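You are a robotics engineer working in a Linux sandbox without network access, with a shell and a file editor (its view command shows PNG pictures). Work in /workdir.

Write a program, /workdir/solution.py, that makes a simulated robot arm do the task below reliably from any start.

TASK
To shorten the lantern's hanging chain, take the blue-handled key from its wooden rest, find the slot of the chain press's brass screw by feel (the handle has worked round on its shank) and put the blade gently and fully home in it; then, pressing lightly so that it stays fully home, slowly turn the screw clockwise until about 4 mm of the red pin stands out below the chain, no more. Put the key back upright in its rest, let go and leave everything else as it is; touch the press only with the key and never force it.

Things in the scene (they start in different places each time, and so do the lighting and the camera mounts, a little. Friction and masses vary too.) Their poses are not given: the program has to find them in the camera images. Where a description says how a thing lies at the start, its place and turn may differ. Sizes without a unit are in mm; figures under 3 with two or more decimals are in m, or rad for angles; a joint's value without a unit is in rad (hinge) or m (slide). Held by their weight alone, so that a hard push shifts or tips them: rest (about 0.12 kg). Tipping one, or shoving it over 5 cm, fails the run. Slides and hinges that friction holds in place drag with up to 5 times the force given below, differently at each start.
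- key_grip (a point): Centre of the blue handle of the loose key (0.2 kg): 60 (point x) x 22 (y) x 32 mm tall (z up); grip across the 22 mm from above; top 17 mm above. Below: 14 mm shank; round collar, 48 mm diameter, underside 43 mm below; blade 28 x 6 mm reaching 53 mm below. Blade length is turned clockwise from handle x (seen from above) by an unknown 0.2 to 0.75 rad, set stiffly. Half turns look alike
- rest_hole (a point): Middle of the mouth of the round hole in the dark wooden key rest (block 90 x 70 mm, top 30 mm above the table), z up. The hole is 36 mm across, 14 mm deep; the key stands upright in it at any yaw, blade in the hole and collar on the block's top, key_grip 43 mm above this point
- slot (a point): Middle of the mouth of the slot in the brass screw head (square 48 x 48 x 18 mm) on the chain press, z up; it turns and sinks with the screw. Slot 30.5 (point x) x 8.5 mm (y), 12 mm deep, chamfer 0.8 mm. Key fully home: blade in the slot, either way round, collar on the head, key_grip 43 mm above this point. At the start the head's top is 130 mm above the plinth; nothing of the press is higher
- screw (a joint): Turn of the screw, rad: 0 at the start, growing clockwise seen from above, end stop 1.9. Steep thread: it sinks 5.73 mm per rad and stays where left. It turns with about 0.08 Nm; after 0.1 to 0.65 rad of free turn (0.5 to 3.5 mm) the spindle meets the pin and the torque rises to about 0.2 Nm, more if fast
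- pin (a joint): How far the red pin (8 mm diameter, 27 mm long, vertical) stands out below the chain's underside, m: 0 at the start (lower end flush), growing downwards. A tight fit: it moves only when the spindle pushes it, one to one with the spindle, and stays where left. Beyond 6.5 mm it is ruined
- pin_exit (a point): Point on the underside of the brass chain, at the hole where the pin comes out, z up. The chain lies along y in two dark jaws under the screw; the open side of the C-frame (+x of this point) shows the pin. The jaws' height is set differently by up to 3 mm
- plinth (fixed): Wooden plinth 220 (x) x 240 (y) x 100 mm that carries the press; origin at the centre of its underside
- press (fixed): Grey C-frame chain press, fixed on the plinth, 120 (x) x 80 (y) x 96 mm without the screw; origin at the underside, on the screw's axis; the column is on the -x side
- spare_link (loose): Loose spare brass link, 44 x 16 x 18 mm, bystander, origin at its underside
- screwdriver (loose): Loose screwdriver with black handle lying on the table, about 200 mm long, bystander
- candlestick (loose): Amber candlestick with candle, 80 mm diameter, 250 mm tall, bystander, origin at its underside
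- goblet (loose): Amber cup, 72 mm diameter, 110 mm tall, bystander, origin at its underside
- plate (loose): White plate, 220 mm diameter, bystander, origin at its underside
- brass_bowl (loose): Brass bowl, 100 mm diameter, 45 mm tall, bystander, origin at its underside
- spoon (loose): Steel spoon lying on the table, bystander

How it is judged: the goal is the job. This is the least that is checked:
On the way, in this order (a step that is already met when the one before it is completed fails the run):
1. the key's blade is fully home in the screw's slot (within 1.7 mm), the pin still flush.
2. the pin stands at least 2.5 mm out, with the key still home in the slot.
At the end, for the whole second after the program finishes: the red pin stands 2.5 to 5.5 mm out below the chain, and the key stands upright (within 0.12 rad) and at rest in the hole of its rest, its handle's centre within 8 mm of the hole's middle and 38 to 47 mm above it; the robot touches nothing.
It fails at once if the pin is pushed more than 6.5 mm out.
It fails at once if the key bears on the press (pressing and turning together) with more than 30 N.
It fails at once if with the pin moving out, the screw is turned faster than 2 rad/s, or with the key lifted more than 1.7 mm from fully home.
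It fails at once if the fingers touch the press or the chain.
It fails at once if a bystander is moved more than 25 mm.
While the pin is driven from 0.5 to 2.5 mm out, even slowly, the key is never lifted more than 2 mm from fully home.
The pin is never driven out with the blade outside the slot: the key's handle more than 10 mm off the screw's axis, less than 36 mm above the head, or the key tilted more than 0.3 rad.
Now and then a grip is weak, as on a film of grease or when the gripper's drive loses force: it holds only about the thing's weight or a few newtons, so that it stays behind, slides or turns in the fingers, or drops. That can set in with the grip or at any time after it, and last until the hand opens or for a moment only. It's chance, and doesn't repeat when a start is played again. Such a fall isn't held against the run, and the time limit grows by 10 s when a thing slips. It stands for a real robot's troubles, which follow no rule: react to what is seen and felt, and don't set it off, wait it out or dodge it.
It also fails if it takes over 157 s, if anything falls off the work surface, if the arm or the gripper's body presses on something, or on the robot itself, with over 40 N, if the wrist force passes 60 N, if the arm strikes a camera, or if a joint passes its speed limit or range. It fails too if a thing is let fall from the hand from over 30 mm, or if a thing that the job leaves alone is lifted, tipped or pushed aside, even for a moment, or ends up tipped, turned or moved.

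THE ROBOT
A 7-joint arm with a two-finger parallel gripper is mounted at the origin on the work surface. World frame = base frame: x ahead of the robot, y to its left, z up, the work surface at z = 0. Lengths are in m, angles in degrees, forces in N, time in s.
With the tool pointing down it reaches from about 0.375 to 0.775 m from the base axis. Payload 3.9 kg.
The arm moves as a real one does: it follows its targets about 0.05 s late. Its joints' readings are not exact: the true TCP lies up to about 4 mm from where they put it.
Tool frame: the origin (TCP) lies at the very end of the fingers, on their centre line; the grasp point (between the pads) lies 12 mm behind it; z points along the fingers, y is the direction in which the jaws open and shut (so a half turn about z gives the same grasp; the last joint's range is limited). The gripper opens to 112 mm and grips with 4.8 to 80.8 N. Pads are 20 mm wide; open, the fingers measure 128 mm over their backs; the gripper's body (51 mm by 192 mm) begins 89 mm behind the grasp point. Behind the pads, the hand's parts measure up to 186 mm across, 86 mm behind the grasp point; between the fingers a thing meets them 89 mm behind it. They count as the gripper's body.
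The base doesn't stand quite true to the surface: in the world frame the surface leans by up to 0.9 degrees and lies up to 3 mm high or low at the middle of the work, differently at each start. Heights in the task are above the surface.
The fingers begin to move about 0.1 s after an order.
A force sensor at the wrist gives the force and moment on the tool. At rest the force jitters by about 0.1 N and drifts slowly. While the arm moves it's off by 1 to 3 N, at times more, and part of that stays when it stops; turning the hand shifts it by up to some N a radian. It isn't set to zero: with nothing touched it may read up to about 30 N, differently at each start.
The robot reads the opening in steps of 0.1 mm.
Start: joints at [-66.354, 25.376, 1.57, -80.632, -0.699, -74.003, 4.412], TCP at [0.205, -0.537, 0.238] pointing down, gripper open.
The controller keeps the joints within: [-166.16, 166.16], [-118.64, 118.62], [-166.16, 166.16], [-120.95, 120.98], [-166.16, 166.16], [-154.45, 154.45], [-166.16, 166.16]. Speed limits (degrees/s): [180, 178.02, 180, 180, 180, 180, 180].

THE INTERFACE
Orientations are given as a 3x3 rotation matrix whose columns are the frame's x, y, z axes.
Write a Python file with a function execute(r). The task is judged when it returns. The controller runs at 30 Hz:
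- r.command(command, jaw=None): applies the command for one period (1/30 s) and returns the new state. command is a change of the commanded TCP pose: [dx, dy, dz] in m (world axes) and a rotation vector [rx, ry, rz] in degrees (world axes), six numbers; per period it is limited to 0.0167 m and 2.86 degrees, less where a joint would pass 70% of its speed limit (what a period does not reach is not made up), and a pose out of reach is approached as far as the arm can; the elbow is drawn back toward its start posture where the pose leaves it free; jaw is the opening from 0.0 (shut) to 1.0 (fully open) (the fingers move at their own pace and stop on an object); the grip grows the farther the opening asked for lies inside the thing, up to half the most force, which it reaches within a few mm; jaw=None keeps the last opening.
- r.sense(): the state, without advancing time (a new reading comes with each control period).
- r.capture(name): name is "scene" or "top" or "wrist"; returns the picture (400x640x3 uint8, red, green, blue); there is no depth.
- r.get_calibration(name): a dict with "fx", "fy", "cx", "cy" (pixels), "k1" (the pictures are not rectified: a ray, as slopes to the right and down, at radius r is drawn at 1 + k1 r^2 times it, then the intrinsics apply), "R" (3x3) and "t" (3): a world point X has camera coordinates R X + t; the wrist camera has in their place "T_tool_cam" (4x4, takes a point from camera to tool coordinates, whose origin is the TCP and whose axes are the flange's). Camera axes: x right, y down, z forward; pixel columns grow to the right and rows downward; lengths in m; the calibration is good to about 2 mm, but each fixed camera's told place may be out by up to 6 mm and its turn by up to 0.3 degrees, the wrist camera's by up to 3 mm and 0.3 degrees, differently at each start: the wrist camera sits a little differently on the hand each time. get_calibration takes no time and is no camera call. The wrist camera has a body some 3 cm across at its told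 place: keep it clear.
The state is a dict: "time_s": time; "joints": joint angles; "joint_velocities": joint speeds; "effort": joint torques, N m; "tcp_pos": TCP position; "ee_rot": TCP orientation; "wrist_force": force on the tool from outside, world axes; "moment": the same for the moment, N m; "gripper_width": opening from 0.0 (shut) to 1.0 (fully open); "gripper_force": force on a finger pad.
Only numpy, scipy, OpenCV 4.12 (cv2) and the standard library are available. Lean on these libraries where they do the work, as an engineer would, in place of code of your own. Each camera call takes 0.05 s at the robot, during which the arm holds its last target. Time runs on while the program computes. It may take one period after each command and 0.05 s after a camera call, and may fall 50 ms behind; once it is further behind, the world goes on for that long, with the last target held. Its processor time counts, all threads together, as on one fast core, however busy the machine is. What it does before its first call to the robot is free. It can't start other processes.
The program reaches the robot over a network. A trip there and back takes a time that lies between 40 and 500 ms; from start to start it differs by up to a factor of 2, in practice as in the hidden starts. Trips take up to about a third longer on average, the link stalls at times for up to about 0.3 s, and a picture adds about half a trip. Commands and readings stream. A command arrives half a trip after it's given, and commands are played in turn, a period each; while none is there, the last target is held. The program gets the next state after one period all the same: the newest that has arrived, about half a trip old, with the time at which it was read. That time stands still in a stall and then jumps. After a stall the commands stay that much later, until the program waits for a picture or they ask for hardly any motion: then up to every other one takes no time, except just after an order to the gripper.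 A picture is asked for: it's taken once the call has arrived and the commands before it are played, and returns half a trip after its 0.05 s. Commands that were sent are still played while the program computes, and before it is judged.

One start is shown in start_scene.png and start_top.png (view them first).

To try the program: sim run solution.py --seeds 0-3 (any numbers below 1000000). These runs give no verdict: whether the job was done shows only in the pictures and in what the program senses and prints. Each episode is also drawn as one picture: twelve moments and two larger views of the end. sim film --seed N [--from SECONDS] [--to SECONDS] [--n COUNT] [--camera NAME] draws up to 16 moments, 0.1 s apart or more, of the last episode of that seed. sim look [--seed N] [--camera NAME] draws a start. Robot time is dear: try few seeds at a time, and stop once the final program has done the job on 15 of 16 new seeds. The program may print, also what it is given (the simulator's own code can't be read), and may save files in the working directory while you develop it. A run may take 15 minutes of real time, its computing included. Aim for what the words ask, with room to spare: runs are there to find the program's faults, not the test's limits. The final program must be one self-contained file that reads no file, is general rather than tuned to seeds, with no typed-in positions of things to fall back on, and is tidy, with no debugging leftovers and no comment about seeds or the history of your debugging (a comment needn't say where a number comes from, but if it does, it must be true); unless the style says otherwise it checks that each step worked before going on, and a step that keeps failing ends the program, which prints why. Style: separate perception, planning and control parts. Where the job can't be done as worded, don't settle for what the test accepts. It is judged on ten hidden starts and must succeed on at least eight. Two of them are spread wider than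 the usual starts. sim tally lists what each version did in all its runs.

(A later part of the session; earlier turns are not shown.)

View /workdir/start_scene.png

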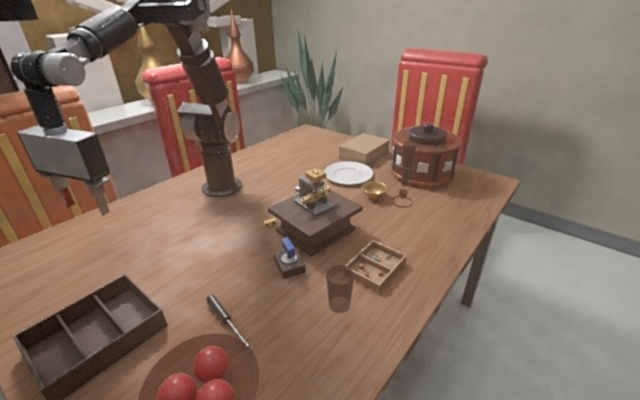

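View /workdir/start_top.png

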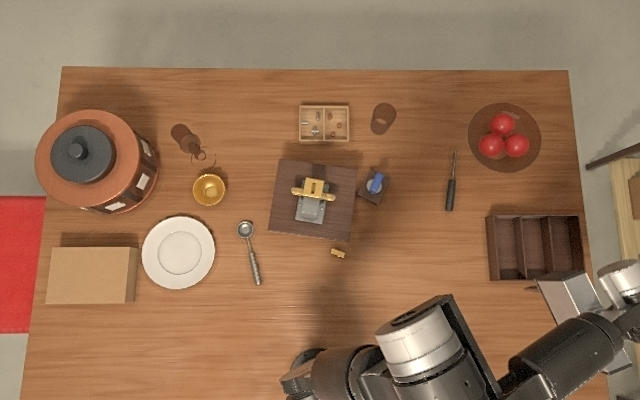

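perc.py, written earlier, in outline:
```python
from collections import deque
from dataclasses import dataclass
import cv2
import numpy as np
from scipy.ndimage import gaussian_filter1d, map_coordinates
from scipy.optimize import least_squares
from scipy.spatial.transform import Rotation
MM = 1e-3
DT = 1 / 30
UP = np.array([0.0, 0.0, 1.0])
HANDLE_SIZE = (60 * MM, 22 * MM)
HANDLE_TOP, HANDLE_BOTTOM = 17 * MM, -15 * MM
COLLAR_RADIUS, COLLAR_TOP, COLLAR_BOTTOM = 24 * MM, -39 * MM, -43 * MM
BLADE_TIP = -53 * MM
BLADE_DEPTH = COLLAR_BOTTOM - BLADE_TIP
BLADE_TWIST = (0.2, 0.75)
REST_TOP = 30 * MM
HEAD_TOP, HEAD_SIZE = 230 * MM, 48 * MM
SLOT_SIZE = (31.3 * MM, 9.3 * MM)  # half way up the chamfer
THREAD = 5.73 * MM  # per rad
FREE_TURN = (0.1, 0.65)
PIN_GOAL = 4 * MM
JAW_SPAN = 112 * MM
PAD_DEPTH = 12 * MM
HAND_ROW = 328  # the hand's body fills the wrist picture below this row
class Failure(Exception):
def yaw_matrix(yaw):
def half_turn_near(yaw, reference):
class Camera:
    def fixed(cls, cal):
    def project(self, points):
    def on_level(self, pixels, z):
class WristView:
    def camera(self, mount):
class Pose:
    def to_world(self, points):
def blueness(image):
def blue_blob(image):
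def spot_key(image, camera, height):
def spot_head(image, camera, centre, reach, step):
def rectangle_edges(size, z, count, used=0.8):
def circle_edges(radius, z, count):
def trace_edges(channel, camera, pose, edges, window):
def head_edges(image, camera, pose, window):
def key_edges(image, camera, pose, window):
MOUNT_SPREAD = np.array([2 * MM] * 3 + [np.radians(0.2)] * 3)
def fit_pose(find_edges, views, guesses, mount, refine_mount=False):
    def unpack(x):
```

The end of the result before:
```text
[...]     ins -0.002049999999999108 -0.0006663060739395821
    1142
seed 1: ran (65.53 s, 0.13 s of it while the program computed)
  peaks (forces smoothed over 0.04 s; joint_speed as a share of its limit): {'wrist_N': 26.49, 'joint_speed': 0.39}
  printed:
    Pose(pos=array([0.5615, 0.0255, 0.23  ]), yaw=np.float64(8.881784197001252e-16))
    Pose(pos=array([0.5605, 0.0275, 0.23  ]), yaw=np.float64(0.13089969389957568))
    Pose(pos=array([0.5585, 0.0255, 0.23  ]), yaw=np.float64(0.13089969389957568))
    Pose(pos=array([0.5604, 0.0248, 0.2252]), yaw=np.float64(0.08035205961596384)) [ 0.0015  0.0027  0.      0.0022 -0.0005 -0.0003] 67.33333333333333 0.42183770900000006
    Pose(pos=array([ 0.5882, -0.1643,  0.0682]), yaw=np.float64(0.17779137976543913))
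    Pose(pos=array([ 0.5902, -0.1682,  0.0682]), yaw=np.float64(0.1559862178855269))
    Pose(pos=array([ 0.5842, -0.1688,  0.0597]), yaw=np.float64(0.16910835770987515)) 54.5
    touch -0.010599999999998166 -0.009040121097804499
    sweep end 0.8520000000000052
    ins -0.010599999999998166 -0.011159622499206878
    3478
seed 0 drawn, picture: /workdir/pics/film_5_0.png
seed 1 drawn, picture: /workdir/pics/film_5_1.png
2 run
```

```bash
cd /workdir; cat > t2.py <<'E'
from perc import *
import pickle,sys
np.set_printoptions(precision=4,suppress=True,linewidth=160)
D=pickle.load(open(sys.argv[1],'rb')); L=D['log']
f0=np.mean([l['wrist_force'] for l in L if l['tag']=='tare'][-10:],0);m0=np.mean([l['moment'] for l in L if l['tag']=='tare'][-10:],0)
o=np.r_[D['h'][0][:2],D['z0']]
yaw=lambda R:np.arctan2(R[1,0],R[0,0])-D['h'][1]
for i,l in enumerate(L):
    if l['tag'] not in('','lift') and i%int(sys.argv[2])==0: print(l['tag'],'%.2f'%l['time_s'],'c%.2f %.3f'%((l['cp']-o)[2]*1e3,yaw(l['cR'])),((l['tcp_pos']-o)*1e3).round(2),'%.3f'%yaw(l['ee_rot']),(l['wrist_force']-f0).round(1),(l['moment']-m0).round(3),'%.1f %.1f'%(l['gripper_width']*112,l['gripper_force']))
ims=[v[0][:,130:450,::-1] for v in D['views']]; ims+=[ims[0]*0]*(12-len(ims))
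cv2.imwrite('m.png',np.vstack([np.hstack(ims[i:i+4]) for i in (0,4,8)]))
E
python3 t2.py d/p2_1142.pkl 9; python3 t2.py d/p2_3478.pkl 12
```

View /workdir/m.png

```text
grip 19.27 c-212.54 -0.168 [  59.35 -261.95 -213.09] -0.168 [0.3 0.2 1.7] [0.032 0.044 0.048] 47.0 0.0
grip 19.62 c-212.54 -0.168 [  59.35 -261.95 -213.08] -0.168 [0.4 0.3 1.6] [0.031 0.023 0.039] 47.0 0.0
grip 19.93 c-212.54 -0.168 [  59.53 -262.17 -212.63] -0.168 [0.2 0.  2. ] [0.031 0.035 0.03 ] 45.6 0.0
grip 20.13 c-212.54 -0.168 [  59.53 -261.97 -212.04] -0.168 [0.4 0.7 1.6] [0.079 0.029 0.035] 22.3 0.1
grip 20.51 c-212.54 -0.168 [  59.66 -262.07 -212.  ] -0.168 [0.2 0.5 0.8] [0.077 0.089 0.042] 21.8 40.3
grip 20.81 c-212.54 -0.168 [  59.73 -262.07 -211.99] -0.168 [0.2 0.4 0.1] [0.064 0.055 0.047] 21.8 40.3
tare 29.12 c6.00 0.100 [ 0.1  -0.38  6.52] 0.100 [0.2 0.  0. ] [ 0.004 -0.     0.002] 21.8 40.3
touch 29.45 c5.95 0.100 [ 0.23 -0.33  6.62] 0.100 [-0.2  0.1 -0. ] [-0.012 -0.002 -0.002] 21.8 40.3
touch 29.76 c5.50 0.100 [ 0.37 -0.39  6.61] 0.100 [0.  0.3 0.1] [-0.015 -0.006 -0.002] 21.8 40.3
touch 30.07 c5.05 0.100 [ 0.31 -0.27  6.58] 0.100 [ 0.1 -0.  -0.1] [ 0.009 -0.017 -0.007] 21.8 40.3
touch 30.36 c4.60 0.100 [-0.06 -0.37  6.11] 0.100 [ 0.  -0.1 -0.1] [-0.001 -0.015 -0.011] 21.8 40.3
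touch 30.66 c4.15 0.100 [-0.27 -0.46  5.85] 0.100 [ 0.5 -0.2  0.2] [-0.007 -0.017  0.001] 21.8 40.3
touch 30.92 c3.70 0.100 [-0.53 -0.51  5.44] 0.100 [ 0.2 -0.   0.3] [ 0.004 -0.004  0.01 ] 21.8 40.3
touch 31.27 c3.25 0.100 [-0.04 -0.37  4.92] 0.100 [ 0.3 -0.  -0. ] [ 0.    -0.006  0.001] 21.8 40.3
touch 31.57 c2.80 0.100 [ 0.04 -0.36  4.48] 0.100 [ 0.1 -0.1  0.4] [-0.013 -0.018 -0.004] 21.8 40.3
touch 31.82 c2.35 0.100 [ 0.06 -0.36  4.11] 0.100 [0.3 0.  0.3] [-0.014 -0.001  0.007] 21.8 40.3
touch 32.12 c1.90 0.100 [ 0.07 -0.36  3.64] 0.100 [0.1 0.2 0.4] [ 0.001 -0.011  0.001] 21.8 40.3
touch 32.43 c1.45 0.100 [ 0.08 -0.35  3.18] 0.100 [ 0.1 -0.1  0.1] [-0.002 -0.007 -0.003] 21.8 40.3
touch 32.73 c1.00 0.100 [ 0.11 -0.35  2.77] 0.100 [ 0.2 -0.   0.5] [0.004 0.003 0.   ] 21.8 40.3
touch 33.00 c0.55 0.100 [ 0.17 -0.33  2.41] 0.100 [-0.1 -0.1  0.5] [-0.004  0.013  0.015] 21.8 40.3
touch 33.36 c0.10 0.100 [ 0.29 -0.3   1.98] 0.100 [ 0.1 -0.1  0.3] [ 0.012 -0.006 -0.004] 21.8 40.3
touch 33.62 c-0.35 0.100 [ 0.4  -0.27  1.68] 0.100 [0.1 0.1 0.1] [ 0.009 -0.004 -0.   ] 21.8 40.3
touch 33.96 c-0.80 0.100 [ 0.57 -0.23  1.32] 0.100 [ 0.1 -0.1  0.4] [-0.004  0.003 -0.007] 21.8 40.3
touch 34.26 c-1.25 0.100 [ 0.75 -0.19  1.02] 0.100 [-0.1 -0.2  0.4] [-0.007 -0.004 -0.009] 21.8 40.3
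touch 34.55 c-1.70 0.100 [ 0.76 -0.19  0.57] 0.100 [-0.1  0.1  0.5] [ 0.    -0.007 -0.005] 21.8 40.3
hold 34.86 c-2.05 0.100 [ 0.48 -0.34  0.14] 0.100 [-0.2  0.9  5.8] [ 0.169  0.093 -0.011] 21.8 40.3
hold 35.12 c-2.05 0.100 [ 0.5  -0.32  0.08] 0.100 [-0.4  0.3  8.9] [0.113 0.16  0.008] 21.8 40.3
hold 35.43 c-2.05 0.100 [ 0.52 -0.32  0.05] 0.100 [-0.5  0.4 10.4] [ 0.112  0.214 -0.002] 21.8 40.3
hold 35.77 c-2.05 0.100 [ 0.51 -0.36 -0.04] 0.100 [-0.7  0.6 15.5] [0.218 0.183 0.001] 21.8 40.3
hold 36.07 c-2.05 0.100 [ 0.45 -0.39 -0.02] 0.100 [-0.2  1.1 14.3] [ 0.303  0.102 -0.001] 21.8 40.3
sweep 36.33 c-2.05 0.105 [ 0.46 -0.35 -0.02] 0.100 [-0.5  0.7 14.1] [0.198 0.149 0.012] 21.8 40.3
sweep 36.59 c-2.05 0.129 [ 0.39 -0.36 -0.  ] 0.100 [-0.1  0.8 13.6] [ 0.217  0.047 -0.018] 21.8 40.3
sweep 36.97 c-2.05 0.153 [ 0.35 -0.38  0.01] 0.107 [ 0.2  0.7 12.7] [ 0.163 -0.043 -0.022] 21.8 40.3
sweep 37.25 c-2.05 0.177 [ 0.34 -0.4   0.01] 0.129 [ 0.2 -0.2 12.7] [ 0.057 -0.055 -0.018] 21.8 40.3
sweep 37.57 c-2.05 0.201 [ 0.34 -0.4   0.  ] 0.154 [ 0.2 -0.3 12.3] [ 0.031 -0.043 -0.042] 21.8 40.3
sweep 37.82 c-2.05 0.225 [ 0.34 -0.4   0.  ] 0.173 [-0.  -0.1 12.5] [ 0.033 -0.05  -0.028] 21.8 40.3
sweep 38.17 c-2.05 0.249 [ 0.33  0.33 -0.03] 0.202 [ 0.1 -2.2 14.1] [-0.523 -0.084 -0.023] 21.8 40.3
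sweep 38.47 c-2.05 0.273 [ 0.39  0.78 -0.07] 0.226 [ 0.  -1.6 15.7] [-0.329  0.003 -0.034] 21.8 40.3
sweep 38.76 c-2.05 0.297 [ 0.47  0.97 -0.1 ] 0.247 [ 0.3 -1.3 16.9] [-0.221  0.031 -0.048] 21.8 40.3
sweep 39.01 c-2.05 0.321 [ 0.55  1.14 -0.13] 0.267 [-0.  -1.  17.8] [-0.195  0.014 -0.045] 21.8 40.3
sweep 39.36 c-2.05 0.345 [ 0.64  1.34 -0.16] 0.295 [-0.3 -0.4 18.9] [-0.069  0.015 -0.055] 21.8 40.3
sweep 39.65 c-2.05 0.369 [ 0.7   1.49 -0.19] 0.318 [-0.1 -0.4 19.5] [-0.018 -0.01  -0.039] 21.8 40.3
sweep 39.90 c-2.05 0.393 [ 0.75  1.62 -0.21] 0.338 [ 0.5 -0.4 19.4] [-0.002 -0.063 -0.043] 21.8 40.3
sweep 40.24 c-2.05 0.417 [ 0.8   1.76 -0.25] 0.365 [ 0.1 -0.6 19.1] [ 0.009 -0.081 -0.053] 21.8 40.3
sweep 40.54 c-2.05 0.441 [ 0.85  1.83 -0.27] 0.389 [ 0.2 -0.6 19.4] [ 0.03  -0.074 -0.05 ] 21.8 40.3
sweep 40.77 c-2.05 0.465 [ 0.88  1.89 -0.29] 0.407 [-0.  -0.5 19.3] [ 0.023 -0.094 -0.055] 21.8 40.3
sweep 41.16 c-2.05 0.489 [ 0.93  1.96 -0.31] 0.439 [ 0.3 -0.9 19.7] [ 0.025 -0.1   -0.066] 21.8 40.3
sweep 41.40 c-2.05 0.513 [ 0.95  2.   -0.33] 0.458 [ 0.2 -0.9 19.5] [ 0.013 -0.082 -0.065] 21.8 40.3
sweep 41.77 c-2.05 0.537 [ 0.99  2.04 -0.34] 0.487 [-0.3 -0.4 20. ] [ 0.003 -0.111 -0.075] 21.8 40.3
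sweep 42.05 c-2.05 0.561 [ 1.02  2.07 -0.35] 0.509 [ 0.2 -0.8 20. ] [-0.    -0.108 -0.081] 21.8 40.3
sweep 42.37 c-2.05 0.585 [ 1.05  2.11 -0.36] 0.533 [ 0.  -0.9 20.8] [ 0.006 -0.117 -0.071] 21.8 40.3
sweep 42.65 c-2.05 0.609 [ 1.07  2.16 -0.36] 0.556 [ 0.1 -1.2 21.1] [ 0.029 -0.143 -0.095] 21.8 40.3
sweep 42.96 c-2.05 0.633 [ 1.1   2.18 -0.37] 0.580 [ 0.1 -0.7 21.2] [ 0.027 -0.154 -0.078] 21.8 40.3
sweep 43.26 c-2.05 0.657 [ 1.12  2.2  -0.38] 0.604 [-0.  -0.8 21.7] [ 0.027 -0.16  -0.093] 21.8 40.3
sweep 43.57 c-2.05 0.681 [ 1.13  2.22 -0.38] 0.629 [ 0.  -0.8 21.5] [ 0.027 -0.195 -0.097] 21.8 40.3
sweep 43.86 c-2.05 0.705 [ 1.15  2.22 -0.39] 0.652 [-0.3 -0.8 21.6] [ 0.025 -0.18  -0.106] 21.8 40.3
sweep 44.17 c-2.05 0.729 [ 1.16  2.23 -0.4 ] 0.677 [ 0.3 -0.8 21.7] [ 0.024 -0.199 -0.106] 21.8 40.3
sweep 44.40 c-2.05 0.753 [ 1.17  2.23 -0.4 ] 0.694 [-0.2 -1.  21.4] [ 0.001 -0.208 -0.103] 21.8 40.3
sweep 44.75 c-2.05 0.777 [ 1.19  2.23 -0.41] 0.722 [-0.4 -1.  21.3] [ 0.001 -0.216 -0.086] 21.8 40.3
sweep 45.03 c-2.05 0.801 [ 1.2   2.23 -0.41] 0.744 [ 0.1 -1.1 22.2] [-0.019 -0.249 -0.109] 21.8 40.3
sweep 45.35 c-2.05 0.825 [ 1.21  2.23 -0.41] 0.770 [ 0.  -1.5 21.6] [-0.021 -0.264 -0.112] 21.8 40.3
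sweep 45.56 c-2.05 0.849 [ 1.3   2.12 -0.52] 0.786 [-0.3 -1.4 22.7] [ 0.067 -0.253 -0.116] 21.8 40.3
hold2 45.94 c-2.05 0.852 [ 1.3   2.03 -0.62] 0.817 [ 0.4 -1.2 21.1] [-0.005 -0.365 -0.113] 21.8 40.3
hold2 46.26 c-2.05 0.852 [ 1.28  2.   -0.65] 0.843 [ 0.5 -1.7 21.1] [-0.046 -0.411 -0.124] 21.8 40.3
hold2 46.53 c-2.05 0.852 [ 1.27  1.99 -0.67] 0.852 [ 0.1 -1.8 20.7] [-0.077 -0.417 -0.089] 21.8 40.3
hold2 46.85 c-2.05 0.852 [ 1.27  1.99 -0.66] 0.853 [ 0.4 -1.7 20.6] [-0.108 -0.42  -0.103] 21.8 40.3
hold2 47.10 c-2.05 0.852 [ 1.27  1.99 -0.67] 0.853 [ 0.4 -1.5 20.8] [-0.088 -0.43  -0.11 ] 21.8 40.3
hold3 47.42 c-2.05 0.852 [ 1.25  1.16 -0.68] 0.852 [ 0.6  1.4 15.6] [ 0.654 -0.419 -0.078] 21.8 40.3
hold3 47.73 c-2.05 0.852 [ 1.22  0.83 -0.66] 0.852 [ 0.2  1.1 11.6] [ 0.634 -0.406 -0.053] 21.8 40.3
hold3 48.07 c-2.05 0.852 [ 1.08  0.52 -0.61] 0.852 [0.8 0.8 9. ] [ 0.513 -0.416 -0.062] 21.8 40.3
hold3 48.29 c-2.05 0.852 [ 0.95  0.15 -0.58] 0.852 [0.6 0.1 7. ] [ 0.334 -0.357 -0.061] 21.8 40.3
hold3 48.64 c-2.05 0.852 [ 0.92 -0.08 -0.73] 0.852 [ 0.5  0.6 11.8] [ 0.47  -0.407 -0.062] 21.8 40.3
hold3 48.94 c-2.05 0.852 [ 0.81 -0.05 -0.72] 0.852 [ 1.1  0.3 11.3] [ 0.405 -0.596 -0.071] 21.8 40.3
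grip 17.48 c-218.60 0.089 [  23.36 -193.79 -218.99] 0.089 [-0.3  0.1  2.1] [-0.001  0.003  0.006] 47.0 0.0
grip 17.91 c-218.60 0.089 [  23.38 -193.92 -218.97] 0.089 [0.  0.  2.2] [ 0.012 -0.019 -0.005] 42.8 0.0
grip 18.31 c-218.60 0.089 [  23.46 -193.84 -218.68] 0.089 [-0.  -0.3 -0.1] [-0.009  0.002 -0.005] 21.7 40.4
grip 18.68 c-218.60 0.089 [  23.77 -193.9  -218.01] 0.089 [-0.3 -0.3 -0.2] [ 0.001 -0.001 -0.008] 21.7 40.4
grip 19.07 c-218.60 0.089 [  23.74 -193.9  -217.96] 0.089 [-0.1 -0.4  0. ] [-0.001  0.016  0.005] 21.7 40.4
tare 25.85 c6.00 0.100 [-0.17 -0.32  6.3 ] 0.100 [0.3 0.1 0.1] [-0.003 -0.002 -0.012] 21.7 40.4
touch 26.23 c5.80 0.100 [ 0.18 -0.44  6.6 ] 0.100 [-0.2 -0.1 -0.1] [-0.008  0.025 -0.007] 21.7 40.4
touch 26.64 c5.20 0.100 [ 0.23 -0.34  6.6 ] 0.100 [-0.1 -0.2 -0. ] [-0.01   0.018 -0.009] 21.7 40.4
touch 27.02 c4.60 0.100 [-0.16 -0.38  6.08] 0.100 [-0.2 -0.1  0. ] [-0.003  0.012 -0.002] 21.7 40.4
touch 27.45 c4.00 0.100 [ 0.15 -0.29  5.62] 0.100 [-0.   0.  -0.5] [-0.013  0.018  0.009] 21.7 40.4
touch 27.87 c3.40 0.100 [ 0.43 -0.3   5.16] 0.100 [-0.4 -0.  -0.2] [0.002 0.001 0.004] 21.7 40.4
touch 28.27 c2.80 0.100 [ 0.66 -0.28  4.75] 0.100 [-0.1 -0.2  0.1] [ 0.002  0.016 -0.003] 21.7 40.4
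touch 28.67 c2.20 0.100 [ 0.91 -0.26  4.36] 0.100 [ 0.2 -0.3  0.1] [ 0.    -0.03   0.001] 21.7 40.4
touch 29.01 c1.60 0.100 [ 0.17 -0.36  3.04] 0.100 [0.1 0.1 0.1] [-0.005 -0.001 -0.001] 21.7 40.4
touch 29.45 c1.00 0.100 [ 0.09 -0.36  2.27] 0.100 [ 0. -0. -0.] [-0.011  0.001 -0.004] 21.7 40.4
touch 29.85 c0.40 0.100 [ 0.09 -0.36  1.69] 0.100 [ 0.1 -0.1 -0. ] [-0.013  0.013  0.002] 21.7 40.4
touch 30.24 c-0.20 0.100 [ 0.1  -0.34  1.12] 0.100 [-0.1  0.2 -0.1] [-0.007  0.007 -0.004] 21.7 40.4
touch 30.64 c-0.80 0.100 [ 0.09 -0.35  0.54] 0.100 [-0.2 -0.   0.1] [0.004 0.007 0.002] 21.7 40.4
touch 31.04 c-1.40 0.100 [ 0.09 -0.35 -0.09] 0.100 [-0.2 -0.1  0. ] [0.004 0.007 0.008] 21.7 40.4
touch 31.47 c-2.00 0.100 [ 0.08 -0.35 -0.69] 0.100 [-0.2 -0.1  0. ] [ 0.019  0.01  -0.006] 21.7 40.4
touch 31.84 c-2.60 0.100 [ 0.09 -0.35 -1.25] 0.100 [-0.3 -0.2  0.3] [-0.004  0.006  0.004] 21.7 40.4
touch 32.26 c-3.20 0.100 [ 0.09 -0.35 -1.85] 0.100 [-0.5 -0.1 -0. ] [0.007 0.009 0.006] 21.7 40.4
touch 32.66 c-3.80 0.100 [ 0.09 -0.35 -2.5 ] 0.100 [-0.4 -0.2  0.4] [ 0.006  0.018 -0.003] 21.7 40.4
touch 33.06 c-4.40 0.100 [ 0.09 -0.35 -3.1 ] 0.100 [-0.4 -0.3  0.3] [ 0.001 -0.006 -0.009] 21.7 40.4
touch 33.46 c-5.00 0.100 [ 0.08 -0.35 -3.68] 0.100 [-0.4 -0.2  0.1] [-0.004  0.009  0.001] 21.7 40.4
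touch 33.84 c-5.60 0.100 [ 0.08 -0.35 -4.28] 0.100 [-0.5  0.   0.1] [ 0.006  0.003 -0.004] 21.7 40.4
touch 34.24 c-6.20 0.100 [ 0.1  -0.35 -4.8 ] 0.100 [-0.4 -0.3  0.4] [-0.002  0.009 -0.002] 21.7 40.4
touch 34.67 c-6.80 0.100 [ 0.09 -0.35 -5.51] 0.100 [-0.6 -0.3  0.3] [-0.009  0.002  0.015] 21.7 40.4
touch 35.06 c-7.40 0.100 [ 0.09 -0.35 -6.1 ] 0.100 [-0.2 -0.3  0. ] [ 0.003 -0.006 -0.003] 21.7 40.4
touch 35.46 c-8.00 0.100 [ 0.09 -0.35 -6.72] 0.100 [-0.2 -0.2  0.3] [ 0.    -0.002 -0.001] 21.7 40.4
touch 35.86 c-8.60 0.100 [ 0.09 -0.35 -7.3 ] 0.100 [-0.5 -0.2  0.4] [-0.002 -0.005 -0.008] 21.7 40.4
touch 36.26 c-9.20 0.100 [ 0.09 -0.35 -7.94] 0.100 [-0.3  0.   0.4] [-0.005  0.006 -0.01 ] 21.7 40.4
touch 36.66 c-9.80 0.100 [ 0.09 -0.35 -8.5 ] 0.100 [-0.4 -0.4  0.3] [-0.006  0.017  0.003] 21.7 40.4
touch 37.02 c-10.40 0.100 [ 0.11 -0.35 -8.99] 0.100 [-0.3 -0.4  1.1] [0.01  0.015 0.004] 21.7 40.4
hold 37.46 c-10.60 0.100 [ 0.27 -0.38 -9.13] 0.100 [-1.1  0.1  8.2] [ 0.115  0.265 -0.007] 21.7 40.4
hold 37.86 c-10.60 0.100 [ 0.32 -0.39 -9.17] 0.100 [-1.4  0.4  9.6] [ 0.143  0.328 -0.019] 21.7 40.4
hold 38.23 c-10.60 0.100 [ 0.31 -0.39 -9.16] 0.100 [-1.3  0.3  9.4] [ 0.152  0.325 -0.   ] 21.7 40.4
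hold 38.67 c-10.60 0.100 [ 0.3  -0.4  -9.16] 0.100 [-1.4  0.3  9.3] [ 0.175  0.306 -0.015] 21.7 40.4
sweep 39.06 c-10.60 0.129 [ 0.3  -0.4  -9.16] 0.100 [-1.4  0.2  9.2] [0.156 0.313 0.001] 21.7 40.4
sweep 39.46 c-10.60 0.161 [ 0.52 -0.41 -9.22] 0.123 [-0.8  0.2 11.5] [ 0.042  0.098 -0.02 ] 21.7 40.4
sweep 39.85 c-10.60 0.193 [ 0.7   0.13 -9.24] 0.153 [-0.6 -1.8 12.4] [-0.442  0.015 -0.022] 21.7 40.4
sweep 40.24 c-10.60 0.225 [ 0.94  1.41 -9.33] 0.183 [-0.2 -1.2 16.8] [-0.341  0.057 -0.02 ] 21.7 40.4
sweep 40.64 c-10.60 0.257 [ 1.25  1.73 -9.4 ] 0.215 [-0.5 -1.  19.5] [-0.117  0.111 -0.032] 21.7 40.4
sweep 41.06 c-10.60 0.289 [ 1.45  1.9  -9.55] 0.249 [-0.  -0.  21.2] [-0.036 -0.021 -0.035] 21.7 40.4
sweep 41.46 c-10.60 0.321 [ 1.68  1.97 -9.84] 0.281 [-0.1 -0.5 23.9] [ 0.035 -0.131 -0.045] 21.7 40.4
sweep 41.86 c-10.60 0.353 [  1.75   1.99 -10.06] 0.313 [-0.1 -0.7 22.9] [ 0.012 -0.165 -0.041] 21.7 40.4
sweep 42.27 c-10.60 0.385 [  1.77   1.99 -10.26] 0.345 [ 0.3 -0.2 22.9] [ 0.014 -0.192 -0.042] 21.7 40.4
sweep 42.59 c-10.60 0.417 [  1.76   1.98 -10.42] 0.371 [ 0.2  0.2 22.6] [-0.002 -0.206 -0.04 ] 21.7 40.4
sweep 43.05 c-10.60 0.449 [  1.73   1.98 -10.61] 0.408 [ 0.2 -0.6 22.2] [-0.005 -0.21  -0.035] 21.7 40.4
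sweep 43.47 c-10.60 0.481 [  1.69   1.97 -10.76] 0.441 [ 0.1 -0.1 21.8] [-0.017 -0.21  -0.041] 21.7 40.4
sweep 43.87 c-10.60 0.513 [  1.69   1.96 -10.86] 0.473 [ 0.3 -0.3 22.1] [-0.035 -0.188 -0.035] 21.7 40.4
sweep 44.26 c-10.60 0.545 [  1.7    1.95 -10.94] 0.505 [-0.1 -0.2 22.2] [-0.031 -0.177 -0.043] 21.7 40.4
sweep 44.67 c-10.60 0.577 [  1.73   1.94 -10.99] 0.537 [-0.1 -0.3 22.2] [-0.024 -0.185 -0.022] 21.7 40.4
sweep 45.02 c-10.60 0.609 [  1.75   1.93 -11.02] 0.565 [ 0.3 -0.4 22.6] [-0.05  -0.182 -0.043] 21.7 40.4
sweep 45.46 c-10.60 0.641 [  1.78   1.92 -11.06] 0.601 [-0. -0. 23.] [-0.037 -0.182 -0.013] 21.7 40.4
sweep 45.86 c-10.60 0.673 [  1.8    1.91 -11.09] 0.633 [-0.1 -0.4 22.9] [-0.044 -0.196 -0.021] 21.7 40.4
sweep 46.23 c-10.60 0.705 [  1.82   1.9  -11.11] 0.662 [-0.1 -0.1 23. ] [-0.065 -0.214 -0.026] 21.7 40.4
sweep 46.67 c-10.60 0.737 [  1.84   1.89 -11.14] 0.697 [-0.2 -0.1 22.6] [-0.064 -0.239 -0.038] 21.7 40.4
sweep 47.04 c-10.60 0.769 [  1.86   1.88 -11.16] 0.727 [-0.3 -0.1 22.9] [-0.07  -0.248 -0.024] 21.7 40.4
sweep 47.47 c-10.60 0.801 [  1.88   1.87 -11.17] 0.761 [-0.1 -0.3 23. ] [-0.082 -0.273 -0.019] 21.7 40.4
sweep 47.86 c-10.60 0.833 [  1.89   1.87 -11.18] 0.793 [ 0.2 -0.1 23.1] [-0.091 -0.293 -0.006] 21.7 40.4
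hold2 48.26 c-10.60 0.852 [  1.91   1.86 -11.19] 0.825 [-0.1 -0.3 23.2] [-0.089 -0.298 -0.002] 21.7 40.4
hold2 48.67 c-10.60 0.852 [  1.92   1.87 -11.19] 0.852 [-0.4 -0.3 22.8] [-0.093 -0.301  0.003] 21.7 40.4
hold2 49.07 c-10.60 0.852 [  1.92   1.87 -11.19] 0.854 [ 0.2 -0.5 23. ] [-0.086 -0.308 -0.011] 21.7 40.4
hold2 49.47 c-10.60 0.852 [  1.81   0.88 -11.18] 0.853 [ 0.1  3.6 18.4] [ 0.909 -0.371  0.009] 21.7 40.4
hold3 49.86 c-10.60 0.852 [  1.63   0.65 -11.13] 0.853 [ 1.3  2.5 15.6] [ 0.667 -0.577  0.016] 21.7 40.4
hold3 50.27 c-10.60 0.852 [  1.32   0.25 -11.08] 0.853 [ 1.   1.6 12.6] [ 0.44  -0.533  0.019] 21.7 40.4
hold3 50.60 c-10.60 0.852 [  1.11   0.11 -11.04] 0.853 [ 1.   1.4 11.3] [ 0.341 -0.539  0.022] 21.7 40.4
hold3 51.04 c-10.60 0.852 [  0.83  -0.04 -11.  ] 0.852 [ 1.   1.2 10. ] [ 0.243 -0.489  0.014] 21.7 40.4
turn 52.13 c-10.59 0.844 [  0.47  -0.23 -10.93] 0.852 [0.6 1.  7.6] [ 0.164 -0.365  0.011] 21.7 40.4
turn 52.54 c-10.53 0.796 [  0.38  -0.19 -10.92] 0.849 [0.5 0.4 7.6] [ 0.074 -0.348  0.021] 21.7 40.4
turn 52.91 c-10.53 0.748 [ -0.48  -0.41 -10.82] 0.803 [-0.4  0.8  3.6] [ 0.004 -0.097  0.017] 21.7 40.4
turn 53.33 c-10.77 0.700 [ -0.14  -0.37 -10.5 ] 0.753 [-0.6  0.1  0.4] [-0.059  0.004 -0.   ] 21.7 40.4
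turn 53.74 c-11.16 0.652 [  0.    -0.34 -10.12] 0.707 [-1.2  0.5  0.1] [-0.071 -0.018 -0.005] 21.7 40.4
turn 54.14 c-11.55 0.604 [ -0.26  -0.38 -10.47] 0.659 [-0.7 -0.2  0.1] [-0.062 -0.013 -0.009] 21.7 40.4
turn 54.50 c-11.94 0.556 [ -0.48  -0.41 -10.74] 0.616 [-0.5  0.5  1. ] [-0.026 -0.011  0.008] 21.7 40.4
turn 54.94 c-12.28 0.508 [ -0.06  -0.4  -10.87] 0.563 [-1.   0.2  4.5] [0.051 0.139 0.011] 21.7 40.4
turn 55.33 c-12.52 0.460 [  0.39  -0.35 -10.99] 0.516 [-0.6  0.7  8.4] [0.087 0.139 0.02 ] 21.7 40.4
turn 55.72 c-12.70 0.412 [  0.62  -0.33 -11.01] 0.470 [-0.9  0.6  8.9] [0.141 0.059 0.017] 21.7 40.4
turn 56.11 c-12.87 0.364 [  0.78  -0.35 -11.02] 0.424 [-0.4  0.3  9.9] [0.134 0.045 0.004] 21.7 40.4
turn 56.52 c-13.02 0.316 [  0.92  -0.39 -11.03] 0.375 [-0.3  0.1 10.6] [ 0.128  0.025 -0.   ] 21.7 40.4
turn 56.93 c-13.15 0.268 [  1.02  -0.43 -11.05] 0.325 [-0.6  0.3 11.8] [ 0.13   0.028 -0.011] 21.7 40.4
turn 57.30 c-13.26 0.220 [  1.1   -0.47 -11.06] 0.281 [-0.2  0.5 11.9] [0.116 0.014 0.016] 21.7 40.4
turn 57.74 c-13.36 0.172 [  1.17  -0.51 -11.07] 0.228 [ 0.1  0.7 12.6] [0.122 0.006 0.021] 21.7 40.4
turn 58.12 c-13.45 0.124 [  1.23  -0.54 -11.08] 0.182 [-0.5  0.  13.3] [0.113 0.003 0.005] 21.7 40.4
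turn 58.54 c-13.53 0.076 [  1.29  -0.57 -11.08] 0.132 [-0.2 -0.  13.5] [0.114 0.009 0.008] 21.7 40.4
turn 58.88 c-13.60 0.028 [  1.33  -0.59 -11.09] 0.091 [-0.   0.  13.5] [ 0.124 -0.003  0.022] 21.7 40.4
turn 59.30 c-13.67 -0.020 [  1.38  -0.6  -11.09] 0.041 [-0.3  0.  13.9] [ 0.119 -0.001  0.014] 21.7 40.4
turn 59.73 c-13.72 -0.068 [  1.43  -0.62 -11.09] -0.011 [-0.4 -0.  14.5] [ 0.132 -0.009  0.022] 21.7 40.4
turn 60.08 c-13.77 -0.116 [  1.47  -0.63 -11.1 ] -0.053 [-0.8 -0.  14.4] [ 0.109 -0.023  0.026] 21.7 40.4
turn 60.54 c-13.82 -0.164 [  1.52  -0.64 -11.11] -0.108 [-0.4 -0.3 14.6] [ 0.119 -0.02   0.019] 21.7 40.4
turn 60.94 c-13.86 -0.212 [  1.56  -0.66 -11.12] -0.156 [-0.   0.1 14.9] [ 0.096 -0.063  0.047] 21.7 40.4
turn 61.33 c-13.90 -0.260 [  1.59  -0.66 -11.14] -0.202 [ 0.1 -0.8 14.8] [ 0.109 -0.063  0.033] 21.7 40.4
turn 61.73 c-13.93 -0.308 [  1.63  -0.66 -11.15] -0.251 [ 0.1 -0.5 15.1] [ 0.101 -0.087  0.056] 21.7 40.4
hold4 62.07 c-13.96 -0.348 [  1.65  -0.67 -11.15] -0.291 [-0.4 -0.6 15.4] [ 0.133 -0.097  0.058] 21.7 40.4
hold4 62.52 c-13.96 -0.348 [  1.69  -0.67 -11.16] -0.345 [ 0.3 -0.7 15.3] [ 0.099 -0.122  0.081] 21.7 40.4
hold4 62.92 c-13.96 -0.348 [  1.73  -0.49 -11.18] -0.351 [-0.2 -1.9 15.6] [-0.225 -0.045  0.071] 21.7 40.4
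hold4 63.33 c-13.96 -0.348 [  2.17   0.52 -11.32] -0.350 [-1.7 -3.7 22.2] [-0.715  0.334  0.024] 21.7 40.4
```

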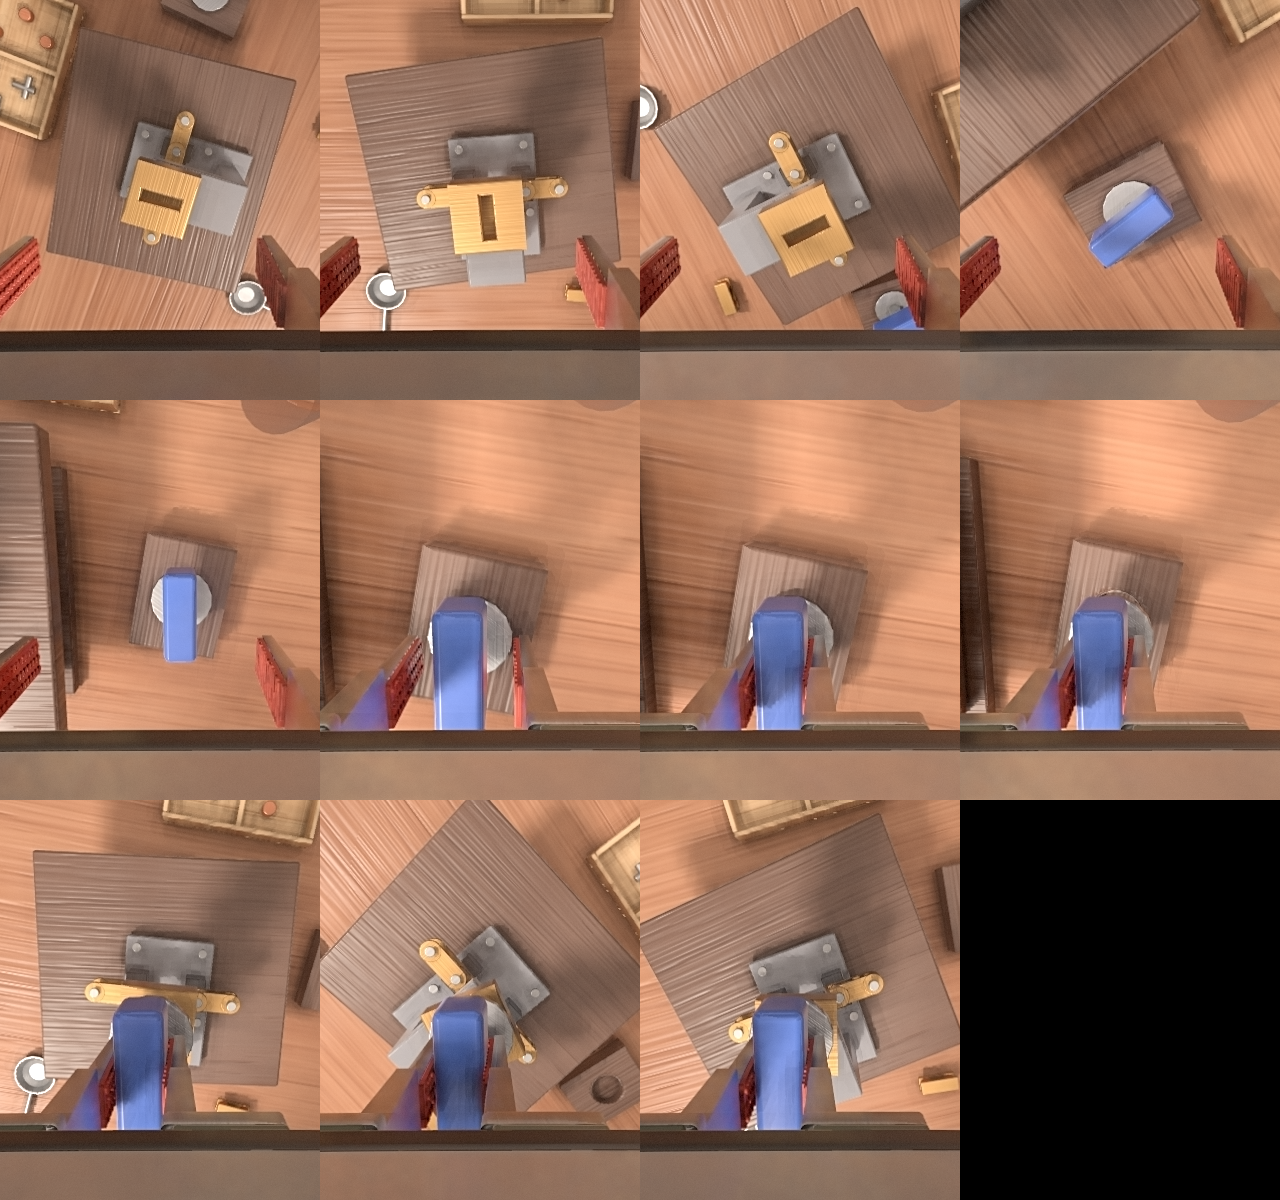

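```bash
cd /workdir; cat > t3.py <<'E'
from perc import *
import pickle,sys
np.set_printoptions(precision=3,suppress=True,linewidth=180)
D=pickle.load(open('d/p2_3478.pkl','rb')); L=D['log']
for i,l in enumerate(L):
    if l['time_s']>22 and i%24==0: print(l['tag'],'%.2f'%l['time_s'],l['joints'],l['effort'].round(1),((l['tcp_pos']-l['cp'])*1e3).round(1))
tiles=[]
for f in ('1142','3478'):
    D=pickle.load(open(f'd/p2_{f}.pkl','rb')); V=[WristView(v[0],D['cal']['wrist'],v[1],v[2]) for v in D['views']]; m=D['m']
    for idx,fe,p in (([0,1,2],head_edges,D['h']),([3,4],key_edges,D['k']),([3,4,5],key_edges,D['k'])):
        vs=[V[i] for i in idx]
        g=[Pose(*p)]*len(vs) if fe is head_edges else [spot_key(v.image,v.camera(m),.07) for v in vs]
        for q in g: q.yaw=half_turn_near(q.yaw,p[1])
        P,_,n=fit_pose(fe,vs,g,m); print(P,n)
        if len(idx)==2: continue
        for v,(pts,px,nn) in zip(vs,fit_pose.dbg[0]):
            c=v.camera(m); u0,v0=(c.project(P.pos)-[60,60]).astype(int)
            im=cv2.resize(v.image[v0:v0+120,u0:u0+120,::-1],None,fx=4,fy=4,interpolation=cv2.INTER_CUBIC)
            for a,b in zip(c.project(P.to_world(pts)),px):
                cv2.circle(im,tuple(((b-[u0,v0]+.5)*4).astype(int)),1,(0,0,255),-1);cv2.circle(im,tuple(((a-[u0,v0]+.5)*4).astype(int)),1,(0,255,0),-1)
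            tiles.append(im)
cv2.imwrite('m.png',np.vstack([np.hstack(tiles[i:i+3]) for i in (3,6,9)]))
E
python3 t3.py
```

View /workdir/m.png

```text
lift 22.79 [-13.498  31.046   1.553 -78.635  -0.826 -70.386 -21.576] [ -9.9 -54.7   4.4  21.3  -2.6  -1.7   0.5] [ -0.6  -0.2 -99.9]
lift 23.58 [-14.537  27.49    3.482 -66.169  -1.59  -86.184 -20.761] [ 17.6 -59.4   4.9   5.1  -2.6  -0.1   0.5] [ 11.  -88.7   1.9]
lift 24.37 [ -0.474  21.667   4.707 -74.927  -1.693 -83.382  -6.132] [  9.  -45.8   4.4   8.6  -2.9   1.4   0.5] [  4.  -36.6  14.3]
tare 25.85 [  3.858  22.187   3.769 -80.113  -1.461 -77.698  -2.683] [  9.4 -15.6  -7.1  20.    1.1   0.9  -0.5] [-0.2 -0.3  0.3]
touch 26.64 [  4.15   22.265   3.334 -79.972  -1.291 -77.698  -2.822] [  9.6 -15.5  -7.1  20.    1.1   0.4  -0.5] [ 0.2 -0.3  1.4]
touch 27.45 [  4.48   22.38    2.855 -79.972  -1.101 -77.591  -2.973] [  9.6 -15.7  -7.2  18.3   1.1   1.4  -0.5] [ 0.2 -0.3  1.6]
touch 28.27 [  4.757  22.484   2.454 -79.972  -0.959 -77.41   -3.1  ] [  9.6 -15.7  -7.2  12.1   1.1   1.4  -0.5] [ 0.7 -0.3  2. ]
touch 29.01 [  4.97   22.576   2.141 -80.113  -0.841 -77.239  -3.197] [  9.5 -15.9  -7.1   8.3   1.1   1.4  -0.5] [ 0.2 -0.4  1.4]
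touch 29.85 [  5.13   22.653   1.909 -80.218  -0.752 -77.064  -3.272] [  9.6 -15.8  -7.2   8.2   1.1   1.4  -0.5] [ 0.1 -0.4  1.3]
touch 30.64 [  5.24   22.714   1.749 -80.311  -0.691 -76.908  -3.322] [  9.6 -15.8  -7.3   8.2   1.1   1.4  -0.5] [ 0.1 -0.4  1.3]
touch 31.47 [  5.33   22.773   1.617 -80.418  -0.641 -76.741  -3.364] [  9.6 -15.9  -7.3   8.2   1.1   1.4  -0.5] [ 0.1 -0.4  1.3]
touch 32.26 [  5.397  22.824   1.519 -80.525  -0.603 -76.58   -3.395] [  9.6 -15.8  -7.3   8.2   1.1   1.4  -0.5] [ 0.1 -0.3  1.3]
touch 33.06 [  5.454  22.875   1.436 -80.644  -0.572 -76.409  -3.421] [  9.6 -15.9  -7.3   8.2   1.1   1.4  -0.5] [ 0.1 -0.3  1.3]
touch 33.84 [  5.497  22.921   1.373 -80.759  -0.548 -76.25   -3.44 ] [  9.5 -16.1  -7.3   8.3   1.1   1.4  -0.5] [ 0.1 -0.4  1.3]
touch 34.67 [  5.534  22.968   1.319 -80.882  -0.528 -76.079  -3.457] [  9.6 -15.8  -7.4   8.1   1.1   1.4  -0.5] [ 0.1 -0.3  1.3]
touch 35.46 [  5.564  23.012   1.275 -81.002  -0.511 -75.913  -3.47 ] [  9.6 -16.   -7.3   8.1   1.1   1.4  -0.5] [ 0.1 -0.3  1.3]
touch 36.26 [  5.589  23.057   1.237 -81.125  -0.497 -75.747  -3.482] [  9.6 -16.   -7.3   8.1   1.1   1.4  -0.5] [ 0.1 -0.3  1.3]
touch 37.02 [  5.61   23.094   1.207 -81.233  -0.487 -75.597  -3.491] [  9.6 -15.7  -7.3   7.9   1.1   1.4  -0.5] [ 0.1 -0.4  1.4]
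hold 37.86 [  5.633  23.088   1.175 -81.271  -0.488 -75.509  -3.5  ] [  9.3 -12.4  -7.1   5.4   1.3   1.9  -0.5] [ 0.3 -0.4  1.4]
hold 38.67 [  5.642  23.088   1.165 -81.271  -0.488 -75.508  -3.503] [  9.3 -12.3  -7.2   5.4   1.3   1.9  -0.5] [ 0.3 -0.4  1.4]
sweep 39.46 [  5.645  23.087   1.159 -81.283  -0.49  -75.457  -4.793] [  0.5 -15.3   0.8   4.4   0.3   1.6  -0.5] [ 0.5 -0.4  1.4]
sweep 40.24 [  5.579  23.084   1.427 -81.277  -0.496 -75.438  -8.079] [ -9.1 -20.2   6.1   1.3  -1.5   1.5  -0.5] [0.9 1.4 1.3]
sweep 41.06 [  5.317  23.081   1.841 -81.285  -0.627 -75.436 -11.687] [ -9.5 -24.2   5.5  -0.6  -1.7   1.6  -0.6] [1.4 1.9 1. ]
sweep 41.86 [  5.119  23.079   2.13  -81.347  -0.736 -75.377 -15.263] [ -9.6 -27.    5.5  -0.3  -1.7   1.2  -0.5] [1.8 2.  0.5]
sweep 42.59 [  4.979  23.08    2.326 -81.39   -0.809 -75.37  -18.564] [ -9.6 -28.9   5.5  -0.2  -1.7   1.1  -0.5] [1.8 2.  0.2]
sweep 43.47 [  4.854  23.08    2.5   -81.431  -0.872 -75.369 -22.522] [ -9.5 -30.6   5.5  -0.   -1.7   1.1  -0.6] [ 1.7  2.  -0.2]
sweep 44.26 [  4.771  23.08    2.615 -81.451  -0.914 -75.369 -26.117] [ -9.6 -31.6   5.5  -0.1  -1.7   1.1  -0.5] [ 1.7  2.  -0.3]
sweep 45.02 [  4.711  23.08    2.697 -81.46   -0.945 -75.37  -29.57 ] [ -9.6 -32.3   5.6  -0.2  -1.6   1.1  -0.5] [ 1.8  1.9 -0.4]
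sweep 45.86 [  4.66   23.08    2.765 -81.467  -0.97  -75.369 -33.409] [ -9.5 -32.9   5.6  -0.4  -1.6   1.1  -0.5] [ 1.8  1.9 -0.5]
sweep 46.67 [  4.623  23.079   2.813 -81.472  -0.987 -75.369 -37.102] [ -9.5 -33.2   5.6  -0.4  -1.6   1.   -0.5] [ 1.8  1.9 -0.5]
sweep 47.47 [  4.595  23.079   2.849 -81.474  -0.999 -75.368 -40.761] [ -9.5 -33.4   5.6  -0.4  -1.6   1.   -0.5] [ 1.9  1.9 -0.6]
hold2 48.26 [  4.573  23.079   2.876 -81.475  -1.007 -75.368 -44.384] [ -9.5 -33.6   5.6  -0.4  -1.6   1.   -0.6] [ 1.9  1.9 -0.6]
hold2 49.07 [  4.566  23.079   2.885 -81.475  -1.009 -75.368 -46.033] [  2.5 -29.5  -5.7   2.   -0.1   0.9  -0.5] [ 1.9  1.9 -0.6]
hold3 49.86 [  4.709  23.084   2.546 -81.483  -0.924 -75.338 -46.191] [  8.3 -24.9  -8.2   4.8   0.9   0.7  -0.5] [ 1.6  0.6 -0.5]
hold3 50.60 [  4.92   23.087   2.201 -81.488  -0.821 -75.34  -46.299] [  8.9 -21.6  -7.7   6.8   1.1   0.7  -0.5] [ 1.1  0.1 -0.4]
turn 52.13 [  5.184  23.089   1.799 -81.494  -0.685 -75.343 -46.428] [  9.1 -17.8  -7.4   9.2   1.3   0.6  -0.5] [ 0.5 -0.2 -0.3]
turn 52.91 [  5.572  23.097   1.215 -81.5    -0.438 -75.349 -43.833] [  9.6 -12.6  -7.4  19.3   1.2  -1.1   0.5] [-0.5 -0.4 -0.3]
turn 53.74 [  6.187  23.307   0.327 -81.14   -0.084 -75.504 -38.597] [  9.6 -16.   -7.5  20.    1.1  -1.1   0.5] [ 0.  -0.3  1. ]
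turn 54.50 [  6.635  23.447  -0.323 -81.074   0.175 -75.504 -33.594] [  9.6 -15.8  -7.5  19.7   1.1   0.7   0.5] [-0.5 -0.4  1.2]
turn 55.33 [  7.008  23.545  -0.863 -81.009   0.385 -75.313 -28.042] [  9.4 -11.8  -7.4  17.1   1.3   1.6   0.5] [ 0.4 -0.3  1.5]
turn 56.11 [  7.265  23.611  -1.236 -80.947   0.526 -75.237 -22.892] [  9.3 -11.   -7.4  16.2   1.3   1.5   0.5] [ 0.8 -0.4  1.8]
turn 56.93 [  7.473  23.665  -1.542 -80.898   0.635 -75.187 -17.317] [  9.4 -10.2  -7.3  15.6   1.4   1.4   0.5] [ 1.  -0.4  2.1]
turn 57.74 [  7.627  23.704  -1.766 -80.865   0.713 -75.152 -11.829] [ 9.4 -9.6 -7.2 15.1  1.5  1.4  0.5] [ 1.2 -0.5  2.3]
turn 58.54 [  7.742  23.734  -1.934 -80.839   0.769 -75.127  -6.379] [ 9.4 -9.2 -7.2 14.8  1.5  1.4  0.5] [ 1.3 -0.6  2.4]
turn 59.30 [  7.827  23.755  -2.055 -80.821   0.808 -75.107  -1.2  ] [ 9.4 -8.9 -7.1 14.5  1.6  1.4  0.5] [ 1.4 -0.6  2.6]
turn 60.08 [  7.895  23.772  -2.15  -80.806   0.837 -75.089   4.159] [ 9.4 -8.6 -7.1 14.3  1.6  1.4  0.6] [ 1.5 -0.6  2.7]
turn 60.94 [  7.952  23.788  -2.229 -80.794   0.858 -75.072  10.04 ] [ 9.4 -8.4 -7.1 14.1  1.6  1.3  0.6] [ 1.6 -0.7  2.7]
turn 61.73 [  7.993  23.801  -2.283 -80.786   0.871 -75.059  15.471] [ 9.4 -8.2 -7.1 14.   1.6  1.3  0.5] [ 1.6 -0.7  2.8]
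hold4 62.52 [  8.025  23.811  -2.323 -80.778   0.879 -75.049  20.845] [ 9.1 -8.3 -6.9 13.9  1.6  1.3  0.5] [ 1.7 -0.7  2.8]
hold4 63.33 [  7.867  23.806  -1.948 -80.773   0.751 -75.055  21.333] [ -8.4 -18.9   6.9   8.3  -0.8   1.4   0.5] [2.2 0.5 2.6]
Pose(pos=array([0.496, 0.084, 0.229]), yaw=np.float64(-0.01786236475361337)) 53.333333333333336
Pose(pos=array([ 0.556, -0.178,  0.069]), yaw=np.float64(-0.1857227909907027)) 60.5
Pose(pos=array([ 0.557, -0.178,  0.071]), yaw=np.float64(-0.18551486087811855)) 43.333333333333336
Pose(pos=array([0.56 , 0.025, 0.225]), yaw=np.float64(0.08003222210697017)) 68.66666666666667
Pose(pos=array([ 0.584, -0.169,  0.06 ]), yaw=np.float64(0.16890647591858088)) 54.5
Pose(pos=array([ 0.586, -0.167,  0.064]), yaw=np.float64(0.17941757627215238)) 34.666666666666664
```

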